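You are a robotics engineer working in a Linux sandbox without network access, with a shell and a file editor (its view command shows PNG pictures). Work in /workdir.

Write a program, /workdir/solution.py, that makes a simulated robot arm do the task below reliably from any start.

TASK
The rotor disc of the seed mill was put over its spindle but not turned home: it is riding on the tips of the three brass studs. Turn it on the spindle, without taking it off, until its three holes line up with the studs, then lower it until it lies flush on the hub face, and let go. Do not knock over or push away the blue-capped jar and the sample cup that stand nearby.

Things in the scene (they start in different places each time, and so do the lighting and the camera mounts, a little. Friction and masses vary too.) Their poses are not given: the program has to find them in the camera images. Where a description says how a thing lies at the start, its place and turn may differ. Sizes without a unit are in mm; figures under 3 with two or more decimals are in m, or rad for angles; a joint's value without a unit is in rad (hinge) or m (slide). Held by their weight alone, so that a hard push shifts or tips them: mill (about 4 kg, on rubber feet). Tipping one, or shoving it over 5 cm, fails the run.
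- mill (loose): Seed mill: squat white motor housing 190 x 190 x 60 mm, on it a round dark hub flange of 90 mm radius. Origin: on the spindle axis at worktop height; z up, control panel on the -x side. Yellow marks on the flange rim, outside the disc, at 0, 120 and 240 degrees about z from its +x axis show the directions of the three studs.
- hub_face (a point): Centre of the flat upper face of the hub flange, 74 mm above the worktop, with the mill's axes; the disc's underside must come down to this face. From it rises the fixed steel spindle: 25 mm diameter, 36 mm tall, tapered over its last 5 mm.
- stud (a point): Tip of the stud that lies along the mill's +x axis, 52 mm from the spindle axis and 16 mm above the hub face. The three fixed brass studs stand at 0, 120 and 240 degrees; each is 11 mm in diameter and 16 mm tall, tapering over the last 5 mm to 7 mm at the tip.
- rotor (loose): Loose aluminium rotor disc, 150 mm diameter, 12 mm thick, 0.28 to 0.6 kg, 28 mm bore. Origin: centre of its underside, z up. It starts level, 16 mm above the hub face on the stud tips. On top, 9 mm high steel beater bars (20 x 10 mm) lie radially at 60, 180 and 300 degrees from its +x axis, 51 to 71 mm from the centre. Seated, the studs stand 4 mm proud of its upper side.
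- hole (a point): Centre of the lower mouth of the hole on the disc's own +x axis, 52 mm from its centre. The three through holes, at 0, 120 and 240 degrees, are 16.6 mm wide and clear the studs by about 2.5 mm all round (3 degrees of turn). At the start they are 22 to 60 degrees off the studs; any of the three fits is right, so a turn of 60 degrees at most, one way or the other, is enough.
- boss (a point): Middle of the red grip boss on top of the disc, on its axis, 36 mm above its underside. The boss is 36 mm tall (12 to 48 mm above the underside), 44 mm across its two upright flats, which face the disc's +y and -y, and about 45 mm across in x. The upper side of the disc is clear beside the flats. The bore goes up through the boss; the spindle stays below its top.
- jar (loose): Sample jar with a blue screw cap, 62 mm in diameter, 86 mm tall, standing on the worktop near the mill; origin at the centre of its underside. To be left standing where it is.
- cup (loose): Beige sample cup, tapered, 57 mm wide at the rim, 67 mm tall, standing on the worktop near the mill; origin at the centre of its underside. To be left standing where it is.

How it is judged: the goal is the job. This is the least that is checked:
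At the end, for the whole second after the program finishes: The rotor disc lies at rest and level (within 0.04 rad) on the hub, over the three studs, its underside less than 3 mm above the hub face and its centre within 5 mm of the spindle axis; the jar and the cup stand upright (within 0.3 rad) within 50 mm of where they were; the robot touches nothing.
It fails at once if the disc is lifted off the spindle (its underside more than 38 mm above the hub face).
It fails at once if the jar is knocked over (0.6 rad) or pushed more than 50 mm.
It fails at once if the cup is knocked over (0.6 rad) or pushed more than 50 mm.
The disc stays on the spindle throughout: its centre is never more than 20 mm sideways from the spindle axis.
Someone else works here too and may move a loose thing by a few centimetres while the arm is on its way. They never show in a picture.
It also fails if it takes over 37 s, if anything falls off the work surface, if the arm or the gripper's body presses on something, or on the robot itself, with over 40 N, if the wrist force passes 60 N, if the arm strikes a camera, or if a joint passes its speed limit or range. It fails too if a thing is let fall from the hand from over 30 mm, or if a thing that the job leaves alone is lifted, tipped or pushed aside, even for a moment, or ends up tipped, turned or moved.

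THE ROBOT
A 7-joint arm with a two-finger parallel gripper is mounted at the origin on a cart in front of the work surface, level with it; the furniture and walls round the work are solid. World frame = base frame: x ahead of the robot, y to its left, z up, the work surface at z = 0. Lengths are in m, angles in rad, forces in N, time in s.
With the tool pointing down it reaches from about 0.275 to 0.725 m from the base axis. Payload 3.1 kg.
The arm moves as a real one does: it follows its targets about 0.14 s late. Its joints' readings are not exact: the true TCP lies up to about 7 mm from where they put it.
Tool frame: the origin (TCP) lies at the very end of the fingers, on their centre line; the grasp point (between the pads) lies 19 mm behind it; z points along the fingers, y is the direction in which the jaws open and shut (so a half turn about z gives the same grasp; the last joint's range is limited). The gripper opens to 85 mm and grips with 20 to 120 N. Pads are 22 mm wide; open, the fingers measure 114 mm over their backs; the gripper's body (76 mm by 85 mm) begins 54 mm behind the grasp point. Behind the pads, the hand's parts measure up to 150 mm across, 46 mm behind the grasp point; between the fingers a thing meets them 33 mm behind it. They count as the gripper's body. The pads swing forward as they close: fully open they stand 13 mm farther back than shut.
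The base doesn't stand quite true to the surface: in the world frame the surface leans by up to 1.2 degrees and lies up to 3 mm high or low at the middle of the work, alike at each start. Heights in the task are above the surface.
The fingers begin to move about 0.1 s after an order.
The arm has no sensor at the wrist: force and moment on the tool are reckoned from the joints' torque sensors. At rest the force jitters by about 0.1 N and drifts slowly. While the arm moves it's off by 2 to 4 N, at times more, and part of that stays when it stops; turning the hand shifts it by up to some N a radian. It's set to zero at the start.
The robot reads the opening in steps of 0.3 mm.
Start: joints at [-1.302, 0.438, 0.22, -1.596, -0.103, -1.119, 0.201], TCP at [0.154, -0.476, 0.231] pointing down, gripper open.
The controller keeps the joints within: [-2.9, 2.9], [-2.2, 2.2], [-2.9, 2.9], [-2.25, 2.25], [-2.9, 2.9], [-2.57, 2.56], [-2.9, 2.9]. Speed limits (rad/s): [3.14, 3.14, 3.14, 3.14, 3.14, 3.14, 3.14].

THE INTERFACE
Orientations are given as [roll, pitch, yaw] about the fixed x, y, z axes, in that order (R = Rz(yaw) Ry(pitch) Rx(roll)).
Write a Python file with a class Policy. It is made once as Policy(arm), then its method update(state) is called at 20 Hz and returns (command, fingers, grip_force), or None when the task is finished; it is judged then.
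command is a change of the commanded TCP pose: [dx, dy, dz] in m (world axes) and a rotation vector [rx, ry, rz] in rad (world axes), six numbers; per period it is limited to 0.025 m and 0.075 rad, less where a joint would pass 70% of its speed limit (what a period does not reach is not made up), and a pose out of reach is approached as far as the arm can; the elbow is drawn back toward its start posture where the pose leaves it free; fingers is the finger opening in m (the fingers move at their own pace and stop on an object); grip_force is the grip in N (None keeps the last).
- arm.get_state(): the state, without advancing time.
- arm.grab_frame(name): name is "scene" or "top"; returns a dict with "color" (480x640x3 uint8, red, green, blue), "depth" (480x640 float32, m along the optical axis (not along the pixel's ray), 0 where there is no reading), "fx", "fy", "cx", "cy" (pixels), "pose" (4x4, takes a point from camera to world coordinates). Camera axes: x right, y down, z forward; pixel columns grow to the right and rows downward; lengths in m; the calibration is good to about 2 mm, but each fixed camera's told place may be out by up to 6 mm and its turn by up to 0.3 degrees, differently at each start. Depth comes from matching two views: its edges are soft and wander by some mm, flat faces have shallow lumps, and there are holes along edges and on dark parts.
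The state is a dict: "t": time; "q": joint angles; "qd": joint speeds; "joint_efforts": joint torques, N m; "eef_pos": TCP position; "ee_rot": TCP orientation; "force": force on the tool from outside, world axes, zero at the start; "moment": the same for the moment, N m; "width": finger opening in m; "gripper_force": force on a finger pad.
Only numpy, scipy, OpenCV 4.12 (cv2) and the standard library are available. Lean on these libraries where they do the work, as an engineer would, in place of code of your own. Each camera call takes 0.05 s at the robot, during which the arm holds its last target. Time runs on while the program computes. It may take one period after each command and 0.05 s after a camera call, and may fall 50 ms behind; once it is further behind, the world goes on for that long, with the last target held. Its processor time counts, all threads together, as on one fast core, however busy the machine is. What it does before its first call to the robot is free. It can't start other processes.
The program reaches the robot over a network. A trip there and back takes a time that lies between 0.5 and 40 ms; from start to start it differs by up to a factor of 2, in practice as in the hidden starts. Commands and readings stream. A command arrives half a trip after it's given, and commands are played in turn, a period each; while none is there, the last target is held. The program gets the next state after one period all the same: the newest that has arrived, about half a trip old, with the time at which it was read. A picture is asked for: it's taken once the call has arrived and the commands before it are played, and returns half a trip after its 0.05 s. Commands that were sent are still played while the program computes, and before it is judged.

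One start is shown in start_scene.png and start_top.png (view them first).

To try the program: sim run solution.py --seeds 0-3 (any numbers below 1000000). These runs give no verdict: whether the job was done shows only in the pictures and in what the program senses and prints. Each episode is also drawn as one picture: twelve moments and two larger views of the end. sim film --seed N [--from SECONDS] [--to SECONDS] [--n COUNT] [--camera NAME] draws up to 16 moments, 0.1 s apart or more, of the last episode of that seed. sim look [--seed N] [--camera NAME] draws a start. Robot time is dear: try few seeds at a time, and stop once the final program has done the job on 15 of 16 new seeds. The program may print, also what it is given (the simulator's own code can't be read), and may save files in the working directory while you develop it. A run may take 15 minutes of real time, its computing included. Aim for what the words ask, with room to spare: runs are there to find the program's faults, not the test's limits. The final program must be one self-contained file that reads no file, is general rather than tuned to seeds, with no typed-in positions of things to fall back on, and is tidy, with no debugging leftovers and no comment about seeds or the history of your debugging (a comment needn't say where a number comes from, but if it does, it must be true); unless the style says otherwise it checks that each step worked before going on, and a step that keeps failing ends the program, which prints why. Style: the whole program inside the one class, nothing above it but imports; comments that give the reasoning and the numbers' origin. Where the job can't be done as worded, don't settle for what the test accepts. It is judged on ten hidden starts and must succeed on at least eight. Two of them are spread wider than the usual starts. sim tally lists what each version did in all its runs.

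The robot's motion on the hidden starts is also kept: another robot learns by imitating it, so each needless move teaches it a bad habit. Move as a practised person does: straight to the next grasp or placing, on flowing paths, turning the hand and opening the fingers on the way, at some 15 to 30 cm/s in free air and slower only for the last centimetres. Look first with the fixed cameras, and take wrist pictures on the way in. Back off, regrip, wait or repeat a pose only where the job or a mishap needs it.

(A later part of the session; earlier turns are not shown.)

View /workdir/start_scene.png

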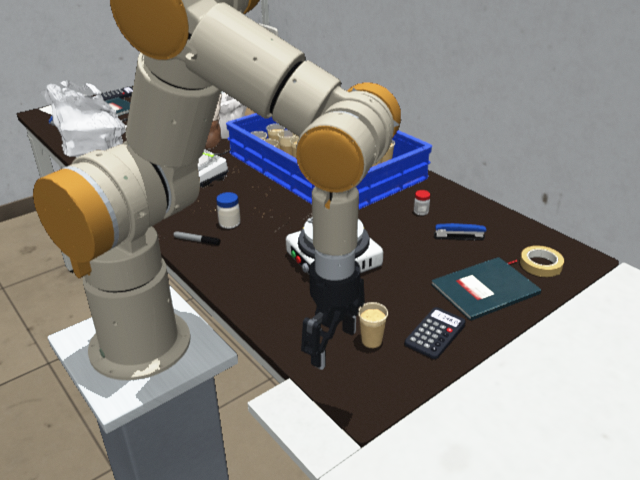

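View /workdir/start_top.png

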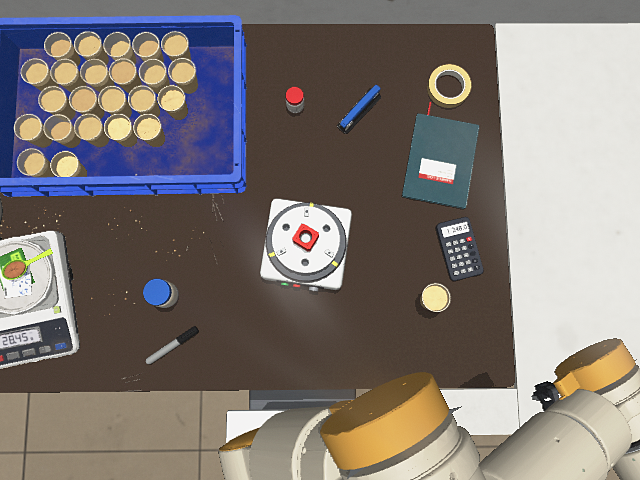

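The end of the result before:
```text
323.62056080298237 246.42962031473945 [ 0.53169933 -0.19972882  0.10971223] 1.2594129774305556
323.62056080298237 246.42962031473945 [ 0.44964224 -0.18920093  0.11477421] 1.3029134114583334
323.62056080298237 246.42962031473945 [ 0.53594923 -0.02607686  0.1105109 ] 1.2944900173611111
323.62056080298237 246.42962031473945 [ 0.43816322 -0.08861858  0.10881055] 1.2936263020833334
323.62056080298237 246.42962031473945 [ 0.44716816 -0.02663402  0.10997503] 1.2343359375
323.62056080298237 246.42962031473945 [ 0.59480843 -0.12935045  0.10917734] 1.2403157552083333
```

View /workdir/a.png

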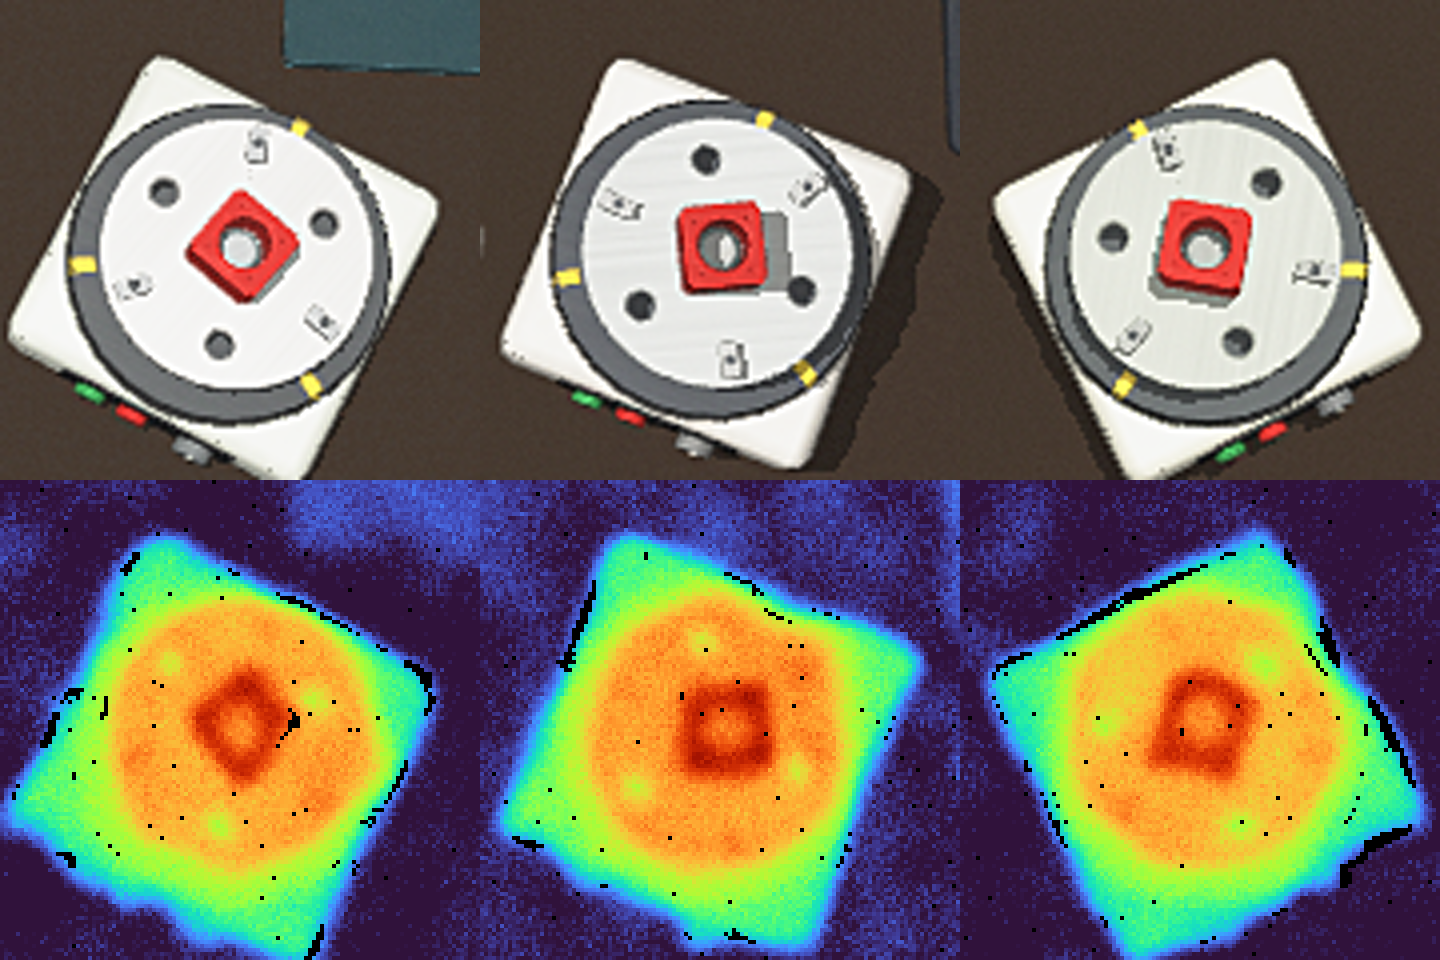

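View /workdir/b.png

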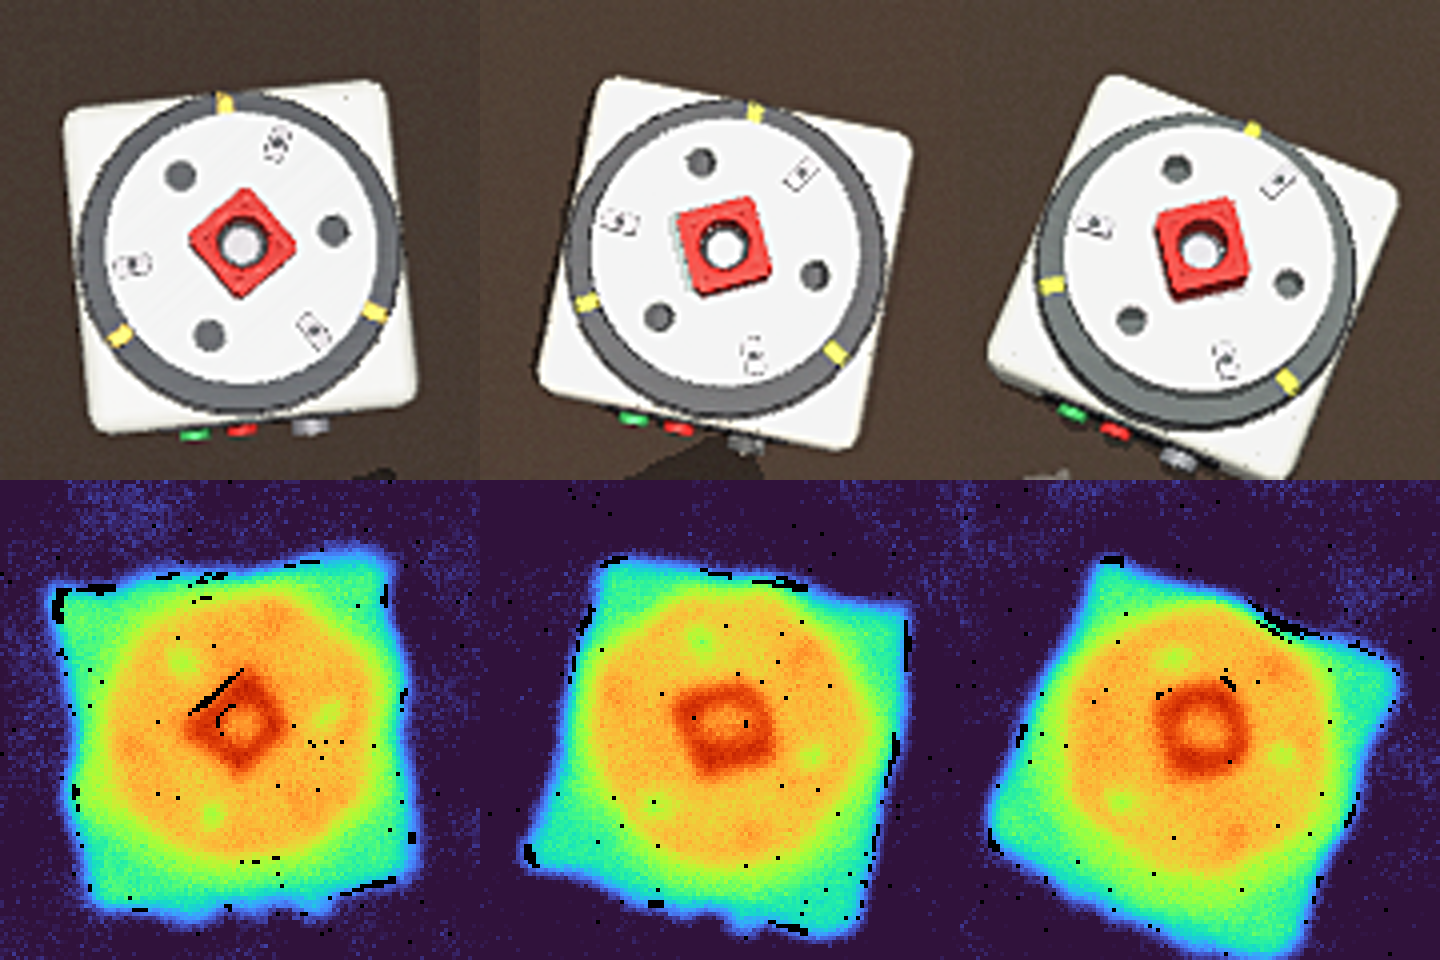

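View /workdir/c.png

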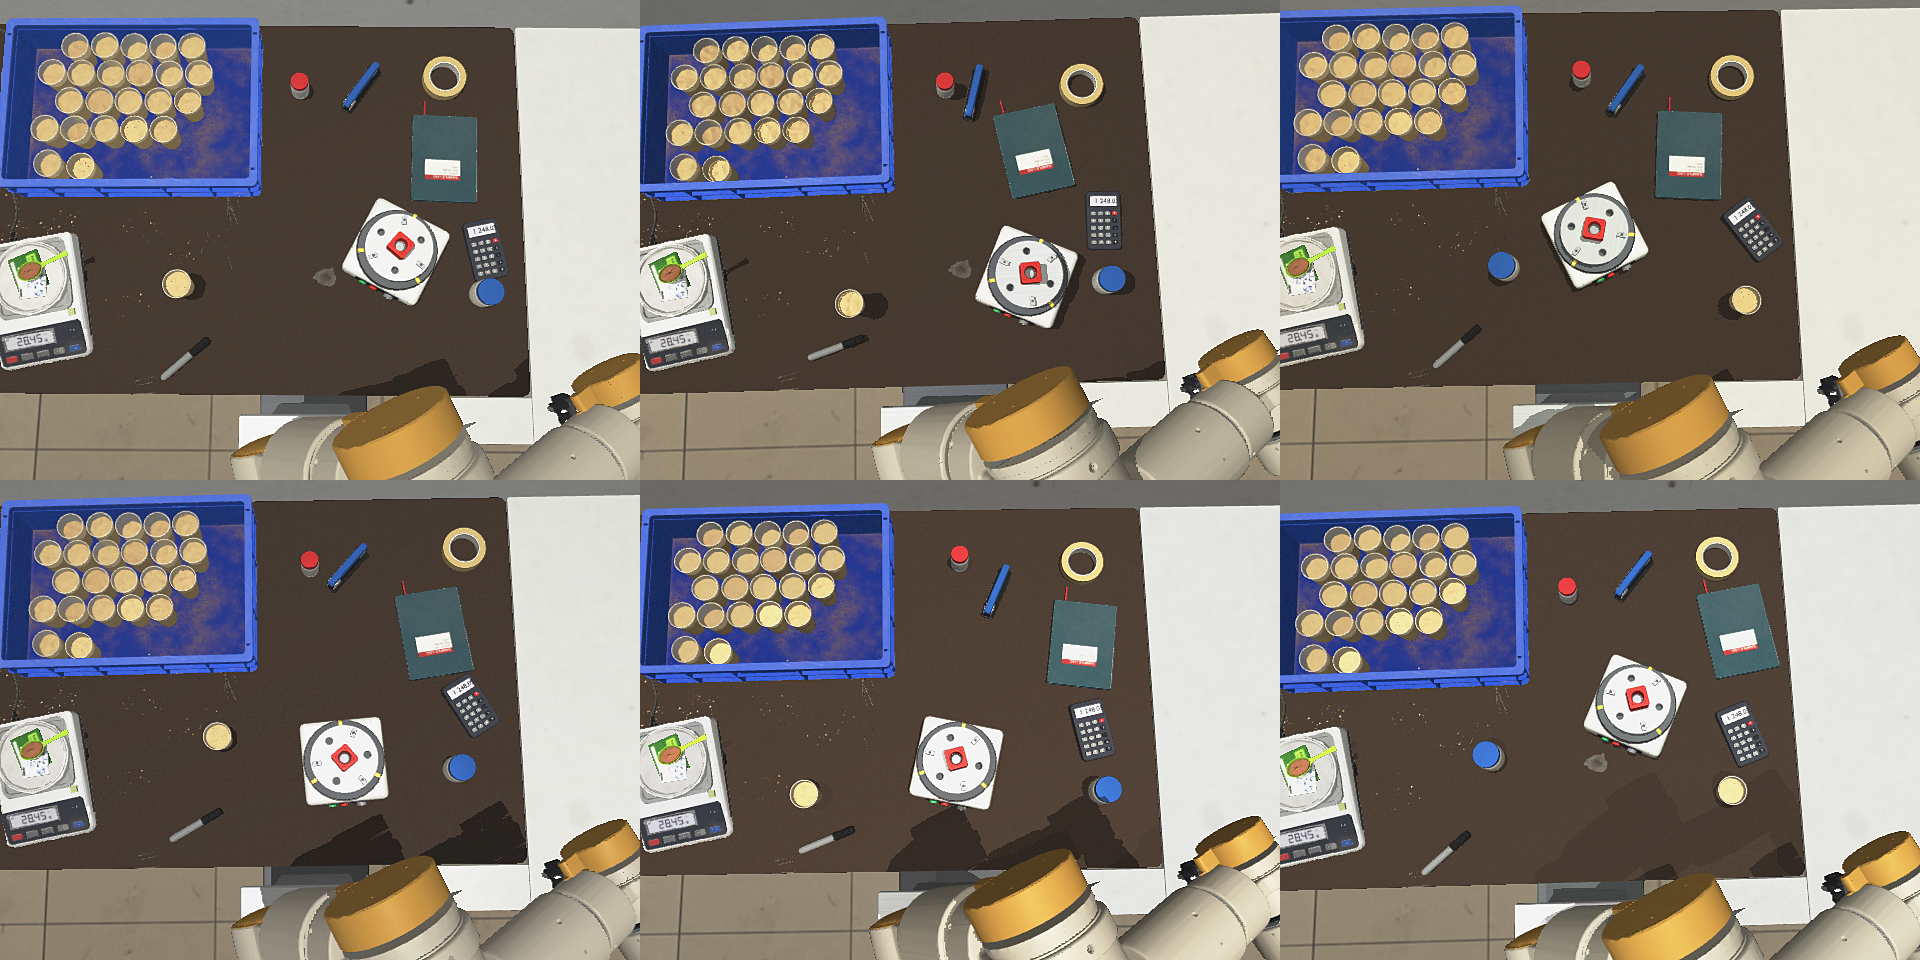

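```bash
cd /workdir; cat > per.py <<'E'
import numpy as np, cv2
from scipy import ndimage
def cloud(f,u,v):
    d=f['depth'][v,u]; ok=d>0; u,v,d=u[ok],v[ok],d[ok]
    return np.c_[(u-f['cx'])/f['fx']*d,(v-f['cy'])/f['fy']*d,d]@f['pose'][:3,:3].T+f['pose'][:3,3]
def project(f,P):
    c=(P-f['pose'][:3,3])@f['pose'][:3,:3]
    return c[...,0]/c[...,2]*f['fx']+f['cx'],c[...,1]/c[...,2]*f['fy']+f['cy']
def ortho(f,c,half):
    g=np.arange(-half,half+1)*1e-3
    X,Y=np.meshgrid(g,g)
    u,v=project(f,np.stack([X+c[0],Y+c[1],0*X+c[2]],-1))
    return cv2.remap(f['color'],u.astype('f4'),v.astype('f4'),cv2.INTER_LINEAR).astype('f4'),X,Y
def boss(f):
    c=f['color'].astype(np.int16)
    red=(c[...,0]>1.8*np.maximum(c[...,1],c[...,2])+15).astype(np.uint8)
    n,l,s,_=cv2.connectedComponentsWithStats(red); out=[]
    for i in range(1,n):
        if s[i,4]<80: continue
        v,u=np.nonzero(l==i);P=cloud(f,u,v)
        if len(P)<40: continue
        m=np.median(P,0)
        if .10<m[2]<.17: out.append((s[i,4],m))
    return max(out,key=lambda a:a[0])[1]
def locate(f):
    b=boss(f)
    a=np.linspace(0,2*np.pi,90);R=np.array([.04,.046,.052,.058])[:,None]
    u,v=project(f,np.stack([b[0]+R*np.cos(a),b[1]+R*np.sin(a),0*R*a+b[2]-.03],-1).reshape(-1,3))
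    z=np.median(cloud(f,u.round().astype(int),v.round().astype(int))[:,2])
    c=np.array([b[0],b[1],z])
    im,X,Y=ortho(f,c,80);g=im.mean(2);r=np.hypot(X,Y)
    white=np.median(g[(r>.04)&(r<.065)])
    dark=(g<.7*white)&(r<.068)
    l,n=ndimage.label(ndimage.binary_opening(dark,iterations=3));H=[]
    for i in range(1,n+1):
        m=l==i
        if 120<m.sum()<330 and .04<r[m].mean()<.064:H.append(X[m].mean()+1j*Y[m].mean())
    H=np.array(H)
    if len(H)!=3: print('holes',H); return
    h=H.mean();c[:2]+=h.real,h.imag;H=H-h
    ha=np.angle((H**3).sum())/3
    im,X,Y=ortho(f,c+[0,0,-.028],100);r=np.hypot(X,Y)
    y=np.clip(np.minimum(im[...,0],im[...,1])-im[...,2]-40,0,None)*(r>.072)*(r<.096)
    Z=X+1j*Y
    sa=np.angle((y*np.exp(3j*np.angle(Z))).sum())/3
    ms=[np.degrees(np.angle((y*Z*np.exp(-1j*(sa+k*2.0944))*(np.abs(np.angle(Z*np.exp(-1j*(sa+k*2.0944))))<.3)).sum())) for k in range(3)]
    im,X,Y=ortho(f,c+[0,0,.036],40)
    red=(im[...,0]>1.8*im[...,1:].max(2)+15)
    Z=(X+1j*Y)[red];Z0=Z.mean();fa=np.angle(-((Z-Z0)**4).sum())/4
    k=max(range(3),key=lambda k:np.cos(4*(ha+k*2.0944-fa)));xa=ha+k*2*np.pi/3
    turn=np.angle(np.exp(3j*(sa-ha)))/3
    return dict(c=c,xa=xa,turn=turn,dbg=(np.abs(H).round(4),np.round(ms,2),np.round(Z0,4),np.degrees(np.angle(np.exp(4j*(xa-fa)))/4).round(1),round(b[2]-z,4)))
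if __name__=='__main__':
    import pickle,glob
    for n in sorted(glob.glob('data/*.pkl')):
        d=pickle.load(open(n,'rb'))
        for k in('top','top2'):
            o=locate(d[k]);print(o['c'].round(4),np.degrees([o['xa'],o['turn']]).round(2),o['dbg'])
        for k in('top','scene'):
            f=d[k];v,u=np.mgrid[0:480:4,0:640:4];P=cloud(f,u.ravel(),v.ravel())
            P=P[(np.hypot(P[:,0]-o['c'][0],P[:,1]-o['c'][1])<.35)&(abs(P[:,2])<.025)&(P[:,0]>.28)]
            A=np.c_[P[:,:2]-o['c'][:2],np.ones(len(P))];m=np.ones(len(P),bool)
            for _ in range(5):
                w=np.linalg.lstsq(A[m],P[m,2],rcond=None)[0];e=P[:,2]-A@w;m=abs(e)<2*e[m].std()
            print('   ',k,np.degrees(w[:2]).round(2),w[2].round(4),e[m].std().round(4),len(P))
        try: print('    scene boss',boss(d['scene']).round(4),boss(d['top']).round(4))
        except ValueError: pass
E
python3 per.py
```

```text
[ 0.5264 -0.197   0.1039] [48.88 43.03] (array([0.052 , 0.0519, 0.0519]), array([-0.13, -0.31,  0.41]), np.complex128(-0.0023+0.0007j), np.float64(0.0), np.float64(0.0262))
[ 0.5265 -0.1971  0.1033] [48.83 43.08] (array([0.0521, 0.052 , 0.0519]), array([-0.12, -0.31,  0.41]), np.complex128(-0.0023+0.0007j), np.float64(-0.0), np.float64(0.0268))
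    top [0.58 0.08] 0.0005 0.0032 3266
    scene [0.52 0.72] 0.006 0.0038 1518
    scene boss [ 0.5166 -0.2077  0.1309] [ 0.5259 -0.1964  0.1301]
holes [ 0.05155455+0.00523182j -0.02905405+0.04517568j]
Traceback (most recent call last):
  File "/workdir/per.py", line 58, in <module>
    o=locate(d[k]);print(o['c'].round(4),np.degrees([o['xa'],o['turn']]).round(2),o['dbg'])
                         ~^^^^^
TypeError: 'NoneType' object is not subscriptable
```

```bash
cd /workdir; sed -i 's/dark=(g<.7\*white)&(r<.068)/lo=np.percentile(g[(r>.04)\&(r<.065)],3);dark=(g<lo+.35*(white-lo))\&(r<.068)/' per.py; python3 per.py
cat per.py | sed '/^if __name__/,$d' > exp.py; cat >> exp.py <<'E'
import pickle,time
from scipy.spatial.transform import Rotation as Ro
class Policy:
    def __init__(s,arm):
        s.arm=arm;s.log=[];s.fr=[];s.g=s.run();s.w=.085;s.f=20;s.tag=''
    def update(s,st):
        s.st=st;s.log.append((s.tag,st,getattr(s,'p',np.zeros(3)).copy(),s.w))
        c=next(s.g,None)
        if c is None:
            pickle.dump((s.log,s.fr),open('/workdir/exp_%d.pkl'%(s.o['c'][0]*1e4),'wb'));return None
        return c,s.w,s.f
    def snap(s):
        s.fr.append((s.tag,s.arm.get_state(),s.arm.grab_frame('top'),s.arm.grab_frame('scene')))
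    def go(s,p,yaw,T,snaps=()):
        R=Ro.from_euler('xyz',[np.pi,0,yaw]);dp=p-s.p;dr=(R*s.R.inv()).as_rotvec();n=int(T*20);a=0
        for i in range(1,n+1):
            x=i/n;b=x*x*(3-2*x);s.p=s.p+dp*(b-a)
            yield np.r_[dp,dr]*(b-a);a=b
            if i in snaps:s.snap()
        s.R=R
    def wait(s,n):
        for _ in range(n): yield np.zeros(6)
    def run(s):
        s.snap();o=s.o=locate(s.fr[0][2]);print(o)
        s.p=s.st['eef_pos'].copy();s.R=Ro.from_euler('xyz',s.st['ee_rot'])
        yaw=(o['xa']+.7+np.pi/2)%np.pi-np.pi/2-.7;c=o['c']
        s.tag='app';yield from s.go(c+[0,0,.09],yaw,2.5,(20,28,36,44))
        yield from s.wait(6);s.snap()
        o2=locate(s.fr[-1][2]) if False else None
        s.tag='down';yield from s.go(c+[0,0,.055],yaw,.6);yield from s.wait(6);s.snap()
E
sim run exp.py --seeds 0-3
```

```text
[ 0.5264 -0.1971  0.1039] [48.92 42.99] (array([0.0521, 0.052 , 0.0519]), array([-0.12, -0.3 ,  0.4 ]), np.complex128(-0.0023+0.0007j), np.float64(0.0), np.float64(0.0262))
[ 0.5265 -0.1971  0.1033] [48.97 42.95] (array([0.052, 0.052, 0.052]), array([-0.16, -0.29,  0.4 ]), np.complex128(-0.0023+0.0007j), np.float64(0.0), np.float64(0.0268))
    top [0.58 0.08] 0.0005 0.0032 3266
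    scene [0.52 0.72] 0.006 0.0038 1518
    scene boss [ 0.5166 -0.2077  0.1309] [ 0.5259 -0.1964  0.1301]
[ 0.4452 -0.1863  0.1065] [  3.56 -27.02] (array([0.0517, 0.0519, 0.0519]), array([-0.24, -0.2 ,  0.49]), np.complex128(-0.0015-0j), np.float64(0.5), np.float64(0.027))
[ 0.4454 -0.1865  0.1053] [  3.53 -26.99] (array([0.0517, 0.0519, 0.052 ]), array([-0.19, -0.2 ,  0.44]), np.complex128(-0.0015-0j), np.float64(0.5), np.float64(0.0281))
    top [0.73 0.29] 0.0039 0.0033 2715
    scene [1.32 0.72] -0.0012 0.0031 1468
    scene boss [ 0.4481 -0.2015  0.1337] [ 0.4454 -0.1885  0.1336]
[ 0.5311 -0.0283  0.1004] [ 78.86 -53.18] (array([0.052 , 0.0521, 0.052 ]), array([ 0.37, -0.3 ,  0.03]), np.complex128(-0.0025+0.0003j), np.float64(0.0), np.float64(0.0278))
[ 0.5309 -0.0284  0.1017] [ 78.86 -53.19] (array([0.0521, 0.0521, 0.052 ]), array([ 0.44, -0.33,  0.02]), np.complex128(-0.0026+0.0005j), np.float64(0.1), np.float64(0.0268))
    top [0.58 0.32] -0.0012 0.0032 3201
    scene [1.07 0.17] -0.0023 0.0036 1210
[ 0.4362 -0.0885  0.1005] [ 39.36 -34.63] (array([0.0523, 0.0524, 0.0522]), array([ 0.15, -0.18,  0.05]), np.complex128(-0.0008+0.0002j), np.float64(-0.3), np.float64(0.027))
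[ 0.436  -0.0886  0.1019] [ 39.4  -34.67] (array([0.0523, 0.0523, 0.0523]), array([ 0.19, -0.23,  0.08]), np.complex128(-0.0007+0.0002j), np.float64(-0.4), np.float64(0.0259))
    top [ 0.42 -0.08] -0.0007 0.0031 2633
    scene [ 1.05 -0.39] -0.0029 0.0033 1167
[ 0.4434 -0.0284  0.0974] [ 13.95 -26.51] (array([0.0521, 0.0522, 0.0523]), array([ 0.34, -0.33,  0.07]), np.complex128(-0.0011-0.0001j), np.float64(0.2), np.float64(0.0284))
[ 0.4431 -0.0285  0.0984] [ 13.81 -26.37] (array([0.0521, 0.0522, 0.0521]), array([ 0.42, -0.44,  0.12]), np.complex128(-0.0011-0j), np.float64(0.2), np.float64(0.026))
    top [0.47 0.1 ] -0.004 0.0031 2667
    scene [0.54 0.15] -0.0 0.003 1005
    scene boss [ 0.4247 -0.0232  0.1215] [ 0.4428 -0.0279  0.1258]
[ 0.5884 -0.1283  0.0994] [ 11.42 -35.81] (array([0.052 , 0.0521, 0.0521]), array([ 0.31, -0.31,  0.14]), np.complex128(-0.0027+0.0004j), np.float64(-0.7), np.float64(0.0263))
[ 0.5881 -0.1282  0.1009] [ 11.36 -35.75] (array([0.0519, 0.0519, 0.052 ]), array([ 0.3 , -0.3 ,  0.12]), np.complex128(-0.0028+0.0005j), np.float64(-0.6), np.float64(0.0253))
    top [0.58 0.11] -0.0014 0.0033 3462
    scene [ 0.74 -0.17] 0.0076 0.0045 1354
    scene boss [ 0.5741 -0.1396  0.1308] [ 0.5885 -0.1283  0.1257]
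seed 0: ran (6.29 s)
  peaks (forces smoothed over 0.04 s; joint_speed as a share of its limit): {'wrist_N': 3.11, 'joint_speed': 0.18}
  printed:
    {'c': array([ 0.52638456, -0.19705194,  0.10392497]), 'xa': np.float64(0.8538027868868445), 'turn': np.float64(0.7503819779844839), 'dbg': (array([0.0521, 0.052 , 0.0519]), array([-0.12, -0.3 ,  0.4 ]), np.complex128(-0.0023+0.0007j), np.float64(0.0), np.float64(0.0262))}
seed 1: ran (6.19 s)
  peaks (forces smoothed over 0.04 s; joint_speed as a share of its limit): {'wrist_N': 3.39, 'joint_speed': 0.37}
  printed:
    {'c': array([ 0.5310944 , -0.02827267,  0.10039073]), 'xa': np.float64(1.376432740388795), 'turn': np.float64(-0.9281229609417032), 'dbg': (array([0.052 , 0.0521, 0.052 ]), array([ 0.37, -0.3 ,  0.03]), np.complex128(-0.0025+0.0003j), np.float64(0.0), np.float64(0.0278))}
seed 2: ran (6.12 s)
  peaks (forces smoothed over 0.04 s; joint_speed as a share of its limit): {'wrist_N': 2.66, 'joint_speed': 0.13}
  printed:
    {'c': array([ 0.44524404, -0.18628889,  0.1065189 ]), 'xa': np.float64(0.06221365366958597), 'turn': np.float64(-0.4716435401532985), 'dbg': (array([0.0517, 0.0519, 0.0519]), array([-0.24, -0.2 ,  0.49]), np.complex128(-0.0015-0j), np.float64(0.5), np.float64(0.027))}
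seed 3: ran (6.2 s)
  peaks (forces smoothed over 0.04 s; joint_speed as a share of its limit): {'wrist_N': 2.96, 'joint_speed': 0.16}
  printed:
    {'c': array([ 0.4361585 , -0.08854591,  0.1005271 ]), 'xa': np.float64(0.6869214283360531), 'turn': np.float64(-0.6044007608052278), 'dbg': (array([0.0523, 0.0524, 0.0522]), array([ 0.15, -0.18,  0.05]), np.complex128(-0.0008+0.0002j), np.float64(-0.3), np.float64(0.027))}
seed 0 drawn, picture: /workdir/pics/film_10_0.png
seed 1 drawn, picture: /workdir/pics/film_10_1.png
seed 2 drawn, picture: /workdir/pics/film_10_2.png
seed 3 drawn, picture: /workdir/pics/film_10_3.png
4 run
```

```bash
cd /workdir; cat > v2.py <<'E'
import pickle,glob,cv2,numpy as np
from per import *
rows=[]
for n in sorted(glob.glob('exp_*.pkl')):
    log,fr=pickle.load(open(n,'rb'));c=locate(fr[0][2])['c']
    for k in(2,3):
        r=[]
        for F in fr[1:]:
            u,v=map(int,project(F[k],c+[0,0,.04*(k-2)]));im=cv2.copyMakeBorder(F[k]['color'][...,::-1],100,100,100,100,0)
            a=cv2.resize(im[v+35:v+165,u+35:u+165],None,fx=2,fy=2,interpolation=cv2.INTER_CUBIC)
            cv2.putText(a,str((F[1]['eef_pos']-c).round(2)),(2,14),0,.5,(0,255,0));r.append(a)
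        rows.append(np.hstack(r))
cv2.imwrite('a.png',np.vstack(rows[:4]));cv2.imwrite('b.png',np.vstack(rows[4:]))
for t,s,p,w in log[::3]:print(t,s['t'],(s['eef_pos']-p).round(4),s['force'].round(1),s['moment'].round(2),s['ee_rot'].round(3))
print(s['q'])
cv2.imwrite('c.png',np.hstack([F[2]['color'],F[3]['color']])[...,::-1])
E
python3 v2.py
```

View /workdir/a.png

View /workdir/b.png

View /workdir/c.png

```text
 0.0 [ 0.1536 -0.4727  0.2294] [0. 0. 0.] [ 0.   -0.01  0.  ] [-3.141  0.006 -1.257]
app 0.3 [-0.004  -0.0046  0.0005] [-0.3  0.2 -0.2] [ 0.02  0.01 -0.01] [-3.141  0.006 -1.257]
app 0.45 [-0.0125 -0.0163  0.0029] [-0.8  0.8  0.7] [-0.03  0.05 -0.03] [ 3.141e+00  2.000e-03 -1.266e+00]
app 0.6 [-0.0191 -0.0245  0.0037] [ 0.4 -0.6 -0.9] [0.06 0.02 0.07] [ 3.140e+00  1.000e-03 -1.279e+00]
app 0.75 [-0.0246 -0.0316  0.0046] [-1.8  0.9 -1.8] [ 0.13  0.07 -0.12] [ 3.14  0.   -1.3 ]
app 0.9 [-0.0294 -0.0375  0.0053] [-0.2  1.9  0.8] [-0.03  0.03  0.01] [ 3.140e+00 -1.000e-03 -1.329e+00]
app 1.05 [-0.033  -0.0421  0.0059] [-0.1 -1.2  0.7] [-0.07  0.02  0.03] [ 3.140e+00 -2.000e-03 -1.365e+00]
app 1.375 [-0.0129 -0.0171  0.0045] [-0.3  1.   2. ] [-0.11  0.03 -0.02] [ 3.140e+00 -3.000e-03 -1.426e+00]
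app 1.525 [-0.0377 -0.0466  0.006 ] [-1.3 -1.6  0.8] [-0.2   0.15  0.04] [ 3.140e+00 -3.000e-03 -1.466e+00]
app 1.675 [-0.0391 -0.0486  0.0061] [ 0.2  0.6 -0.8] [ 0.07 -0.02  0.04] [-3.141 -0.    -1.504]
app 1.9917 [-0.025  -0.0281  0.0059] [-0.2  0.9  1.6] [-0.11  0.08  0.01] [-3.141e+00 -3.000e-03 -1.557e+00]
app 2.1417 [-0.0378 -0.0469  0.0073] [-2.3 -0.2 -0.8] [ 0.04  0.07 -0.14] [-3.14  -0.005 -1.6  ]
app 2.2917 [-0.0332 -0.0439  0.007 ] [-0.6  2.5 -0.2] [ 0.11  0.02 -0.14] [-3.135 -0.005 -1.633]
app 2.6167 [-0.0255 -0.0335  0.0054] [-3.3 -1.  -0.9] [-0.04  0.17 -0.13] [-3.141 -0.006 -1.683]
app 2.7667 [-0.0247 -0.0345  0.0057] [-1.4  0.9 -0.3] [ 0.07  0.01 -0.13] [-3.139 -0.006 -1.709]
app 3.0833 [-0.0057 -0.0103  0.0026] [-0.5  1.7  1.1] [ 0.01  0.05 -0.12] [-3.14  -0.004 -1.745]
app 3.2333 [-0.011  -0.0178  0.0037] [-1.2 -0.2  0.5] [-0.08  0.1  -0.07] [ 3.141 -0.008 -1.759]
app 3.3833 [-0.0022 -0.0065  0.0023] [-1.9  1.6  0.5] [ 0.03  0.07 -0.22] [-3.141 -0.005 -1.762]
app 3.5333 [ 0.0001 -0.0022  0.0015] [-0.8  2.  -0.1] [ 0.06  0.02 -0.12] [ 3.14  -0.005 -1.764]
down 3.85 [ 0.0006 -0.0036  0.0028] [-0.8  3.1 -1.6] [ 0.21 -0.03 -0.18] [-3.141 -0.008 -1.766]
down 4.0 [ 0.0002 -0.0039  0.0107] [-1.1  3.2 -1.2] [ 0.2  -0.02 -0.2 ] [ 3.141 -0.009 -1.766]
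down 4.15 [ 0.0027 -0.0036  0.0175] [-0.4  2.5 -0.6] [ 0.16 -0.05 -0.17] [-3.138 -0.006 -1.767]
down 4.3 [ 0.0003 -0.0025  0.0138] [-1.9  1.8 -0.3] [ 0.06  0.06 -0.17] [ 3.14  -0.005 -1.766]
down 4.45 [-0.0005 -0.002   0.0052] [-2.4  0.1 -2. ] [ 0.13  0.02 -0.16] [ 3.138 -0.004 -1.767]
down 4.6 [-0.0001 -0.0026  0.002 ] [-1.8  0.1 -1.6] [ 0.11  0.01 -0.15] [ 3.139 -0.005 -1.767]
[-0.1325231   0.58014739  0.27179701 -1.60768457 -0.18313544 -0.98222941
  1.96656504]
```

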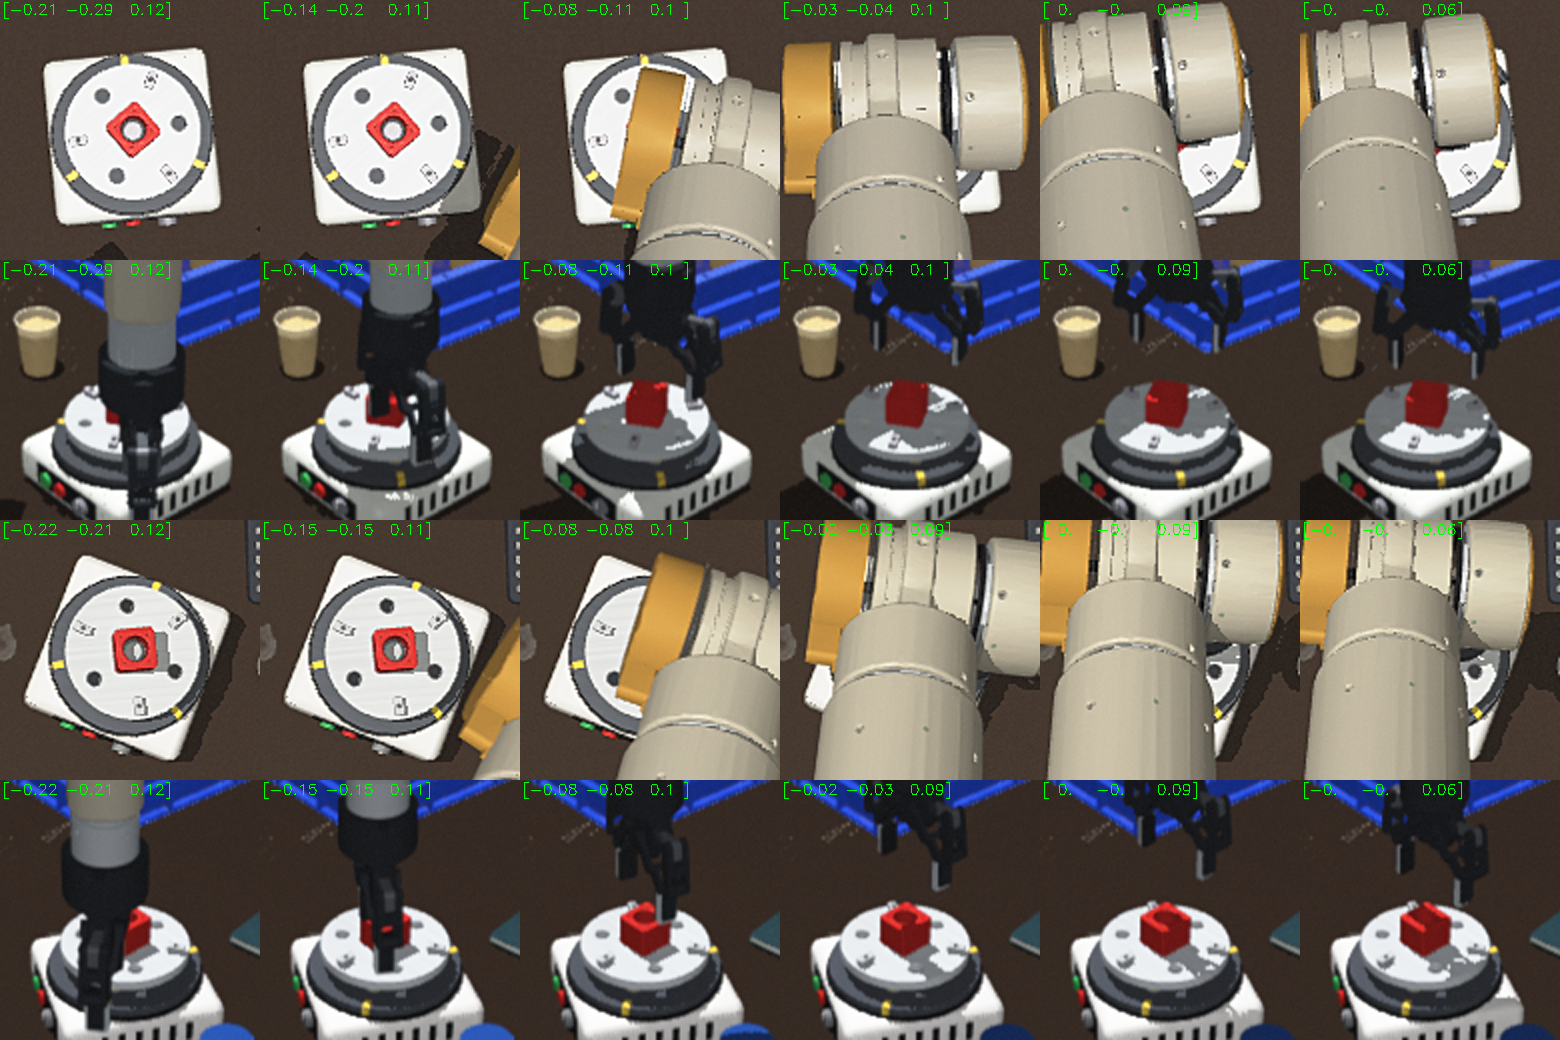

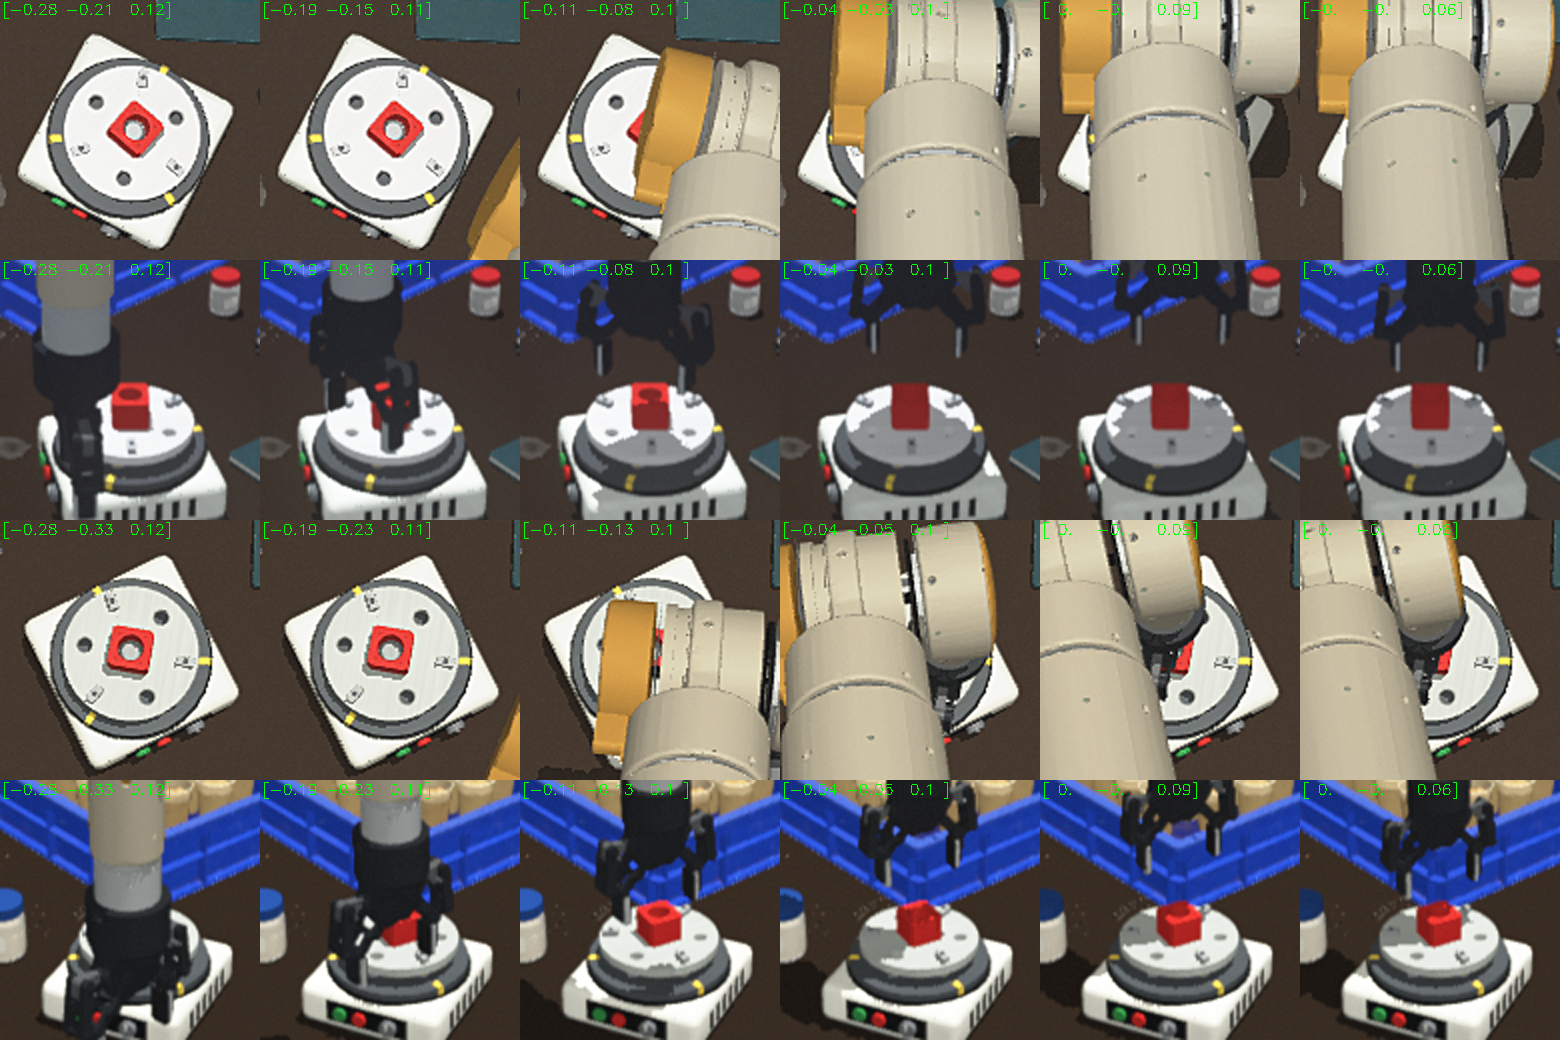

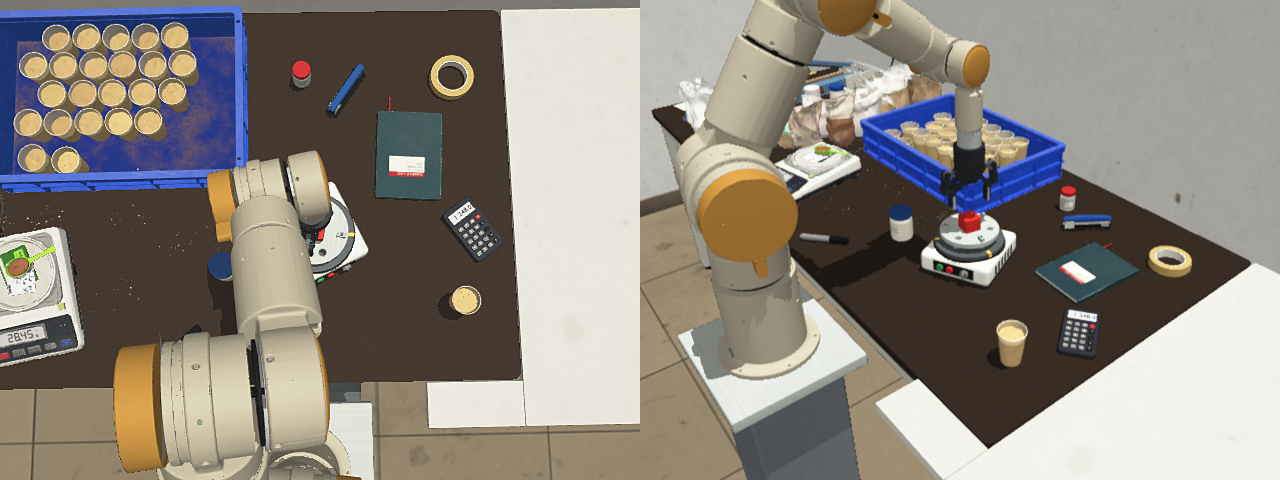

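```bash
cd /workdir; cat > v3.py <<'E'
import pickle,glob,cv2,numpy as np
from per import *
from scipy.spatial.transform import Rotation as Ro
from scipy.optimize import least_squares
np.set_printoptions(suppress=True,linewidth=200)
ims=[]
for n in sorted(glob.glob('exp_*.pkl')):
    log,fr=pickle.load(open(n,'rb'));c=locate(fr[0][2])['c'];print(n,fr[0][3].keys())
    for j,F in enumerate(fr):
        f=F[3];st=F[1];R=Ro.from_euler('xyz',st['ee_rot']).as_matrix();p=st['eef_pos']
        if 0<j<5:continue
        v,u=np.mgrid[:480,:640];P=cloud(f,u.ravel(),v.ravel())
        up=-R[:,2];e1=p-f['pose'][:3,3];e1-=up*(e1@up);e1/=np.linalg.norm(e1);e2=np.cross(up,e1)
        L=(P-p)@np.c_[e1,e2,up];L=L[np.hypot(L[:,0],L[:,1])<.07]
        out=[]
        for h in np.arange(.12,.34,.02):
            Q=L[(L[:,2]>h)&(L[:,2]<h+.02)];m=np.median(Q[:,1]);
            out.append((np.median(Q[abs(Q[:,1]-m)<.012,0]),m,np.ptp(Q[:,1])/2))
        print(j,st['t']);print((np.array(out).T*1e3).round(1))
    u,v=map(int,project(f,c+[0,0,.17]));f=F[3]
    a=f['color'][v-100:v+90,u-45:u+45,::-1];d=f['depth'][v-100:v+90,u-45:u+45];d0=np.linalg.norm(c+[0,0,.1]-f['pose'][:3,3])
    b=cv2.applyColorMap(np.clip((d-d0+.25)/.4*255,0,255).astype('u1'),cv2.COLORMAP_TURBO);b[d==0]=0
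    ims.append(cv2.resize(np.vstack([a,b]),None,fx=4,fy=4,interpolation=0))
cv2.imwrite('a.png',np.hstack(ims))
E
python3 v3.py
```

View /workdir/a.png

```text
exp_4361.pkl dict_keys(['color', 'depth', 'fx', 'fy', 'cx', 'cy', 'pose'])
0 0.0
[[-35.7 -37.3 -37.4 -29.3 -24.8 -32.1 -32.8 -33.4 -32.2 -27.3 -30.2 -31.8]
 [ -4.8  -9.2  -0.1  -0.9  -1.3   0.6   3.9   4.4   5.4  -0.9   6.1   5.4]
 [ 36.2  35.4  32.3  27.5  28.6  28.1  25.7  28.1  27.1  28.3  54.1  58.3]]
5 3.6417
[[-32.  -37.3 -34.3 -30.8 -21.9 -30.3 -30.8 -31.  -30.8 -23.9 -33.2 -43.1]
 [ -2.5  -6.5  -6.3   1.   -2.9   3.6  -0.   -2.   -3.4  -1.    3.5  13.5]
 [ 35.2  32.3  29.   26.5  27.8  31.5  30.3  27.6  24.3  40.8  56.   57.4]]
6 4.7083
[[-31.9 -37.6 -35.7 -26.2 -18.1 -32.  -30.6 -30.9 -32.  -26.1 -31.8 -39.4]
 [ -7.3  -2.6  -4.5  -3.7  -5.5  -0.7   1.9   2.1  -0.3  -3.   -2.5   9.8]
 [ 28.1  29.1  27.8  21.1  19.7  25.2  27.5  29.1  27.5  26.5  50.2  55.2]]
exp_4452.pkl dict_keys(['color', 'depth', 'fx', 'fy', 'cx', 'cy', 'pose'])
0 0.0
[[-33.3 -33.1 -33.1 -25.6 -21.4 -28.7 -29.1 -28.9 -27.6 -22.5 -23.1 -29. ]
 [  8.8  -6.2   3.    3.    0.3   4.6   6.1   6.2   6.3   3.6   9.1   5.1]
 [ 37.2  36.1  34.4  30.   28.1  27.7  26.7  26.9  28.2  33.7  52.7  56.3]]
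5 3.5833
[[-25.7 -30.4 -25.2 -19.8 -14.1 -25.9 -23.2 -23.  -25.  -20.6 -27.1 -34.7]
 [  1.1   1.5  -0.4   0.    2.5   4.8   3.2   3.3   3.6   0.1   4.2  14.1]
 [ 34.7  30.9  25.2  22.3  28.3  26.8  25.4  23.3  24.3  26.1  47.9  56.3]]
6 4.6417
[[-21.5 -27.8 -30.8 -21.5 -10.3 -22.5 -24.4 -25.3 -22.7 -18.2 -23.4 -33.6]
 [  0.   12.9   1.8   2.2   2.7   2.9   1.2   1.7   0.3   2.5   0.8   8.9]
 [ 35.2  32.5  31.2  23.3  20.5  26.2  24.8  26.   23.4  19.   49.4  53.8]]
exp_5263.pkl dict_keys(['color', 'depth', 'fx', 'fy', 'cx', 'cy', 'pose'])
0 0.0
[[-37.4 -40.1 -40.1 -31.5 -28.1 -32.3 -35.1 -33.1 -32.5 -28.5 -30.5 -32.9]
 [  5.6  -6.6  -1.3  -1.7  -0.1   0.1  -1.7  -2.2  -1.   -3.2  -2.1   0. ]
 [ 39.2  36.2  33.6  30.8  31.5  31.4  28.9  28.7  29.6  31.4  53.   57. ]]
5 3.7
[[-28.4 -40.8 -40.3 -34.7 -29.7 -32.  -31.9 -32.3 -34.9 -31.5 -35.9 -40.5]
 [ -8.6  -6.2  -5.9  -7.6  -9.2  -8.8  -8.5  -6.9  -7.3  -5.2  -4.7   3.4]
 [ 37.   33.   30.4  26.4  25.5  26.5  27.2  27.2  23.7  22.3  51.4  57.9]]
6 4.7917
[[-27.2 -36.8 -37.8 -34.  -29.3 -33.1 -34.8 -34.4 -33.1 -29.5 -32.5 -43.4]
 [ -0.9  -2.6  -2.4  -3.7  -5.4  -4.9  -8.7  -9.9  -7.7  -5.   -8.3   3.8]
 [ 33.4  33.   30.4  25.7  27.   27.7  26.6  29.   26.2  27.7  54.7  58.1]]
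exp_5310.pkl dict_keys(['color', 'depth', 'fx', 'fy', 'cx', 'cy', 'pose'])
0 0.0
[[-32.8 -34.5 -29.4 -25.  -21.  -27.2 -27.3 -28.1 -27.5 -22.  -27.1 -28.4]
 [ -2.8  -2.   -5.7  -4.3  -4.4  -2.9  -3.6  -3.   -0.3  -1.7  -1.7  -2.4]
 [ 35.5  34.   30.9  27.7  25.6  27.1  25.9  26.5  27.9  39.2  52.3  56.6]]
5 3.6333
[[-23.7 -27.7 -25.  -19.9  -9.9 -16.4 -20.4 -21.8 -22.3 -15.7 -25.3 -36. ]
 [ -3.7  -3.7  -8.2 -10.5 -10.5  -5.9  -5.8  -3.6  -3.6  -7.9   0.7  13.2]
 [ 30.8  31.8  30.7  23.3  25.6  31.1  29.6  28.2  27.   33.8  55.2  56.4]]
6 4.7
[[-18.8 -27.1 -24.6 -18.5 -11.7 -20.9 -20.8 -18.6 -19.9 -18.8 -25.6 -36.6]
 [ -3.3  -7.9  -5.6  -3.3  -5.5  -5.5  -3.2  -5.4  -3.2  -5.4  -3.2   5.4]
 [ 29.8  32.4  29.6  25.   24.6  25.5  26.6  27.3  27.1  29.3  55.9  56.3]]
```

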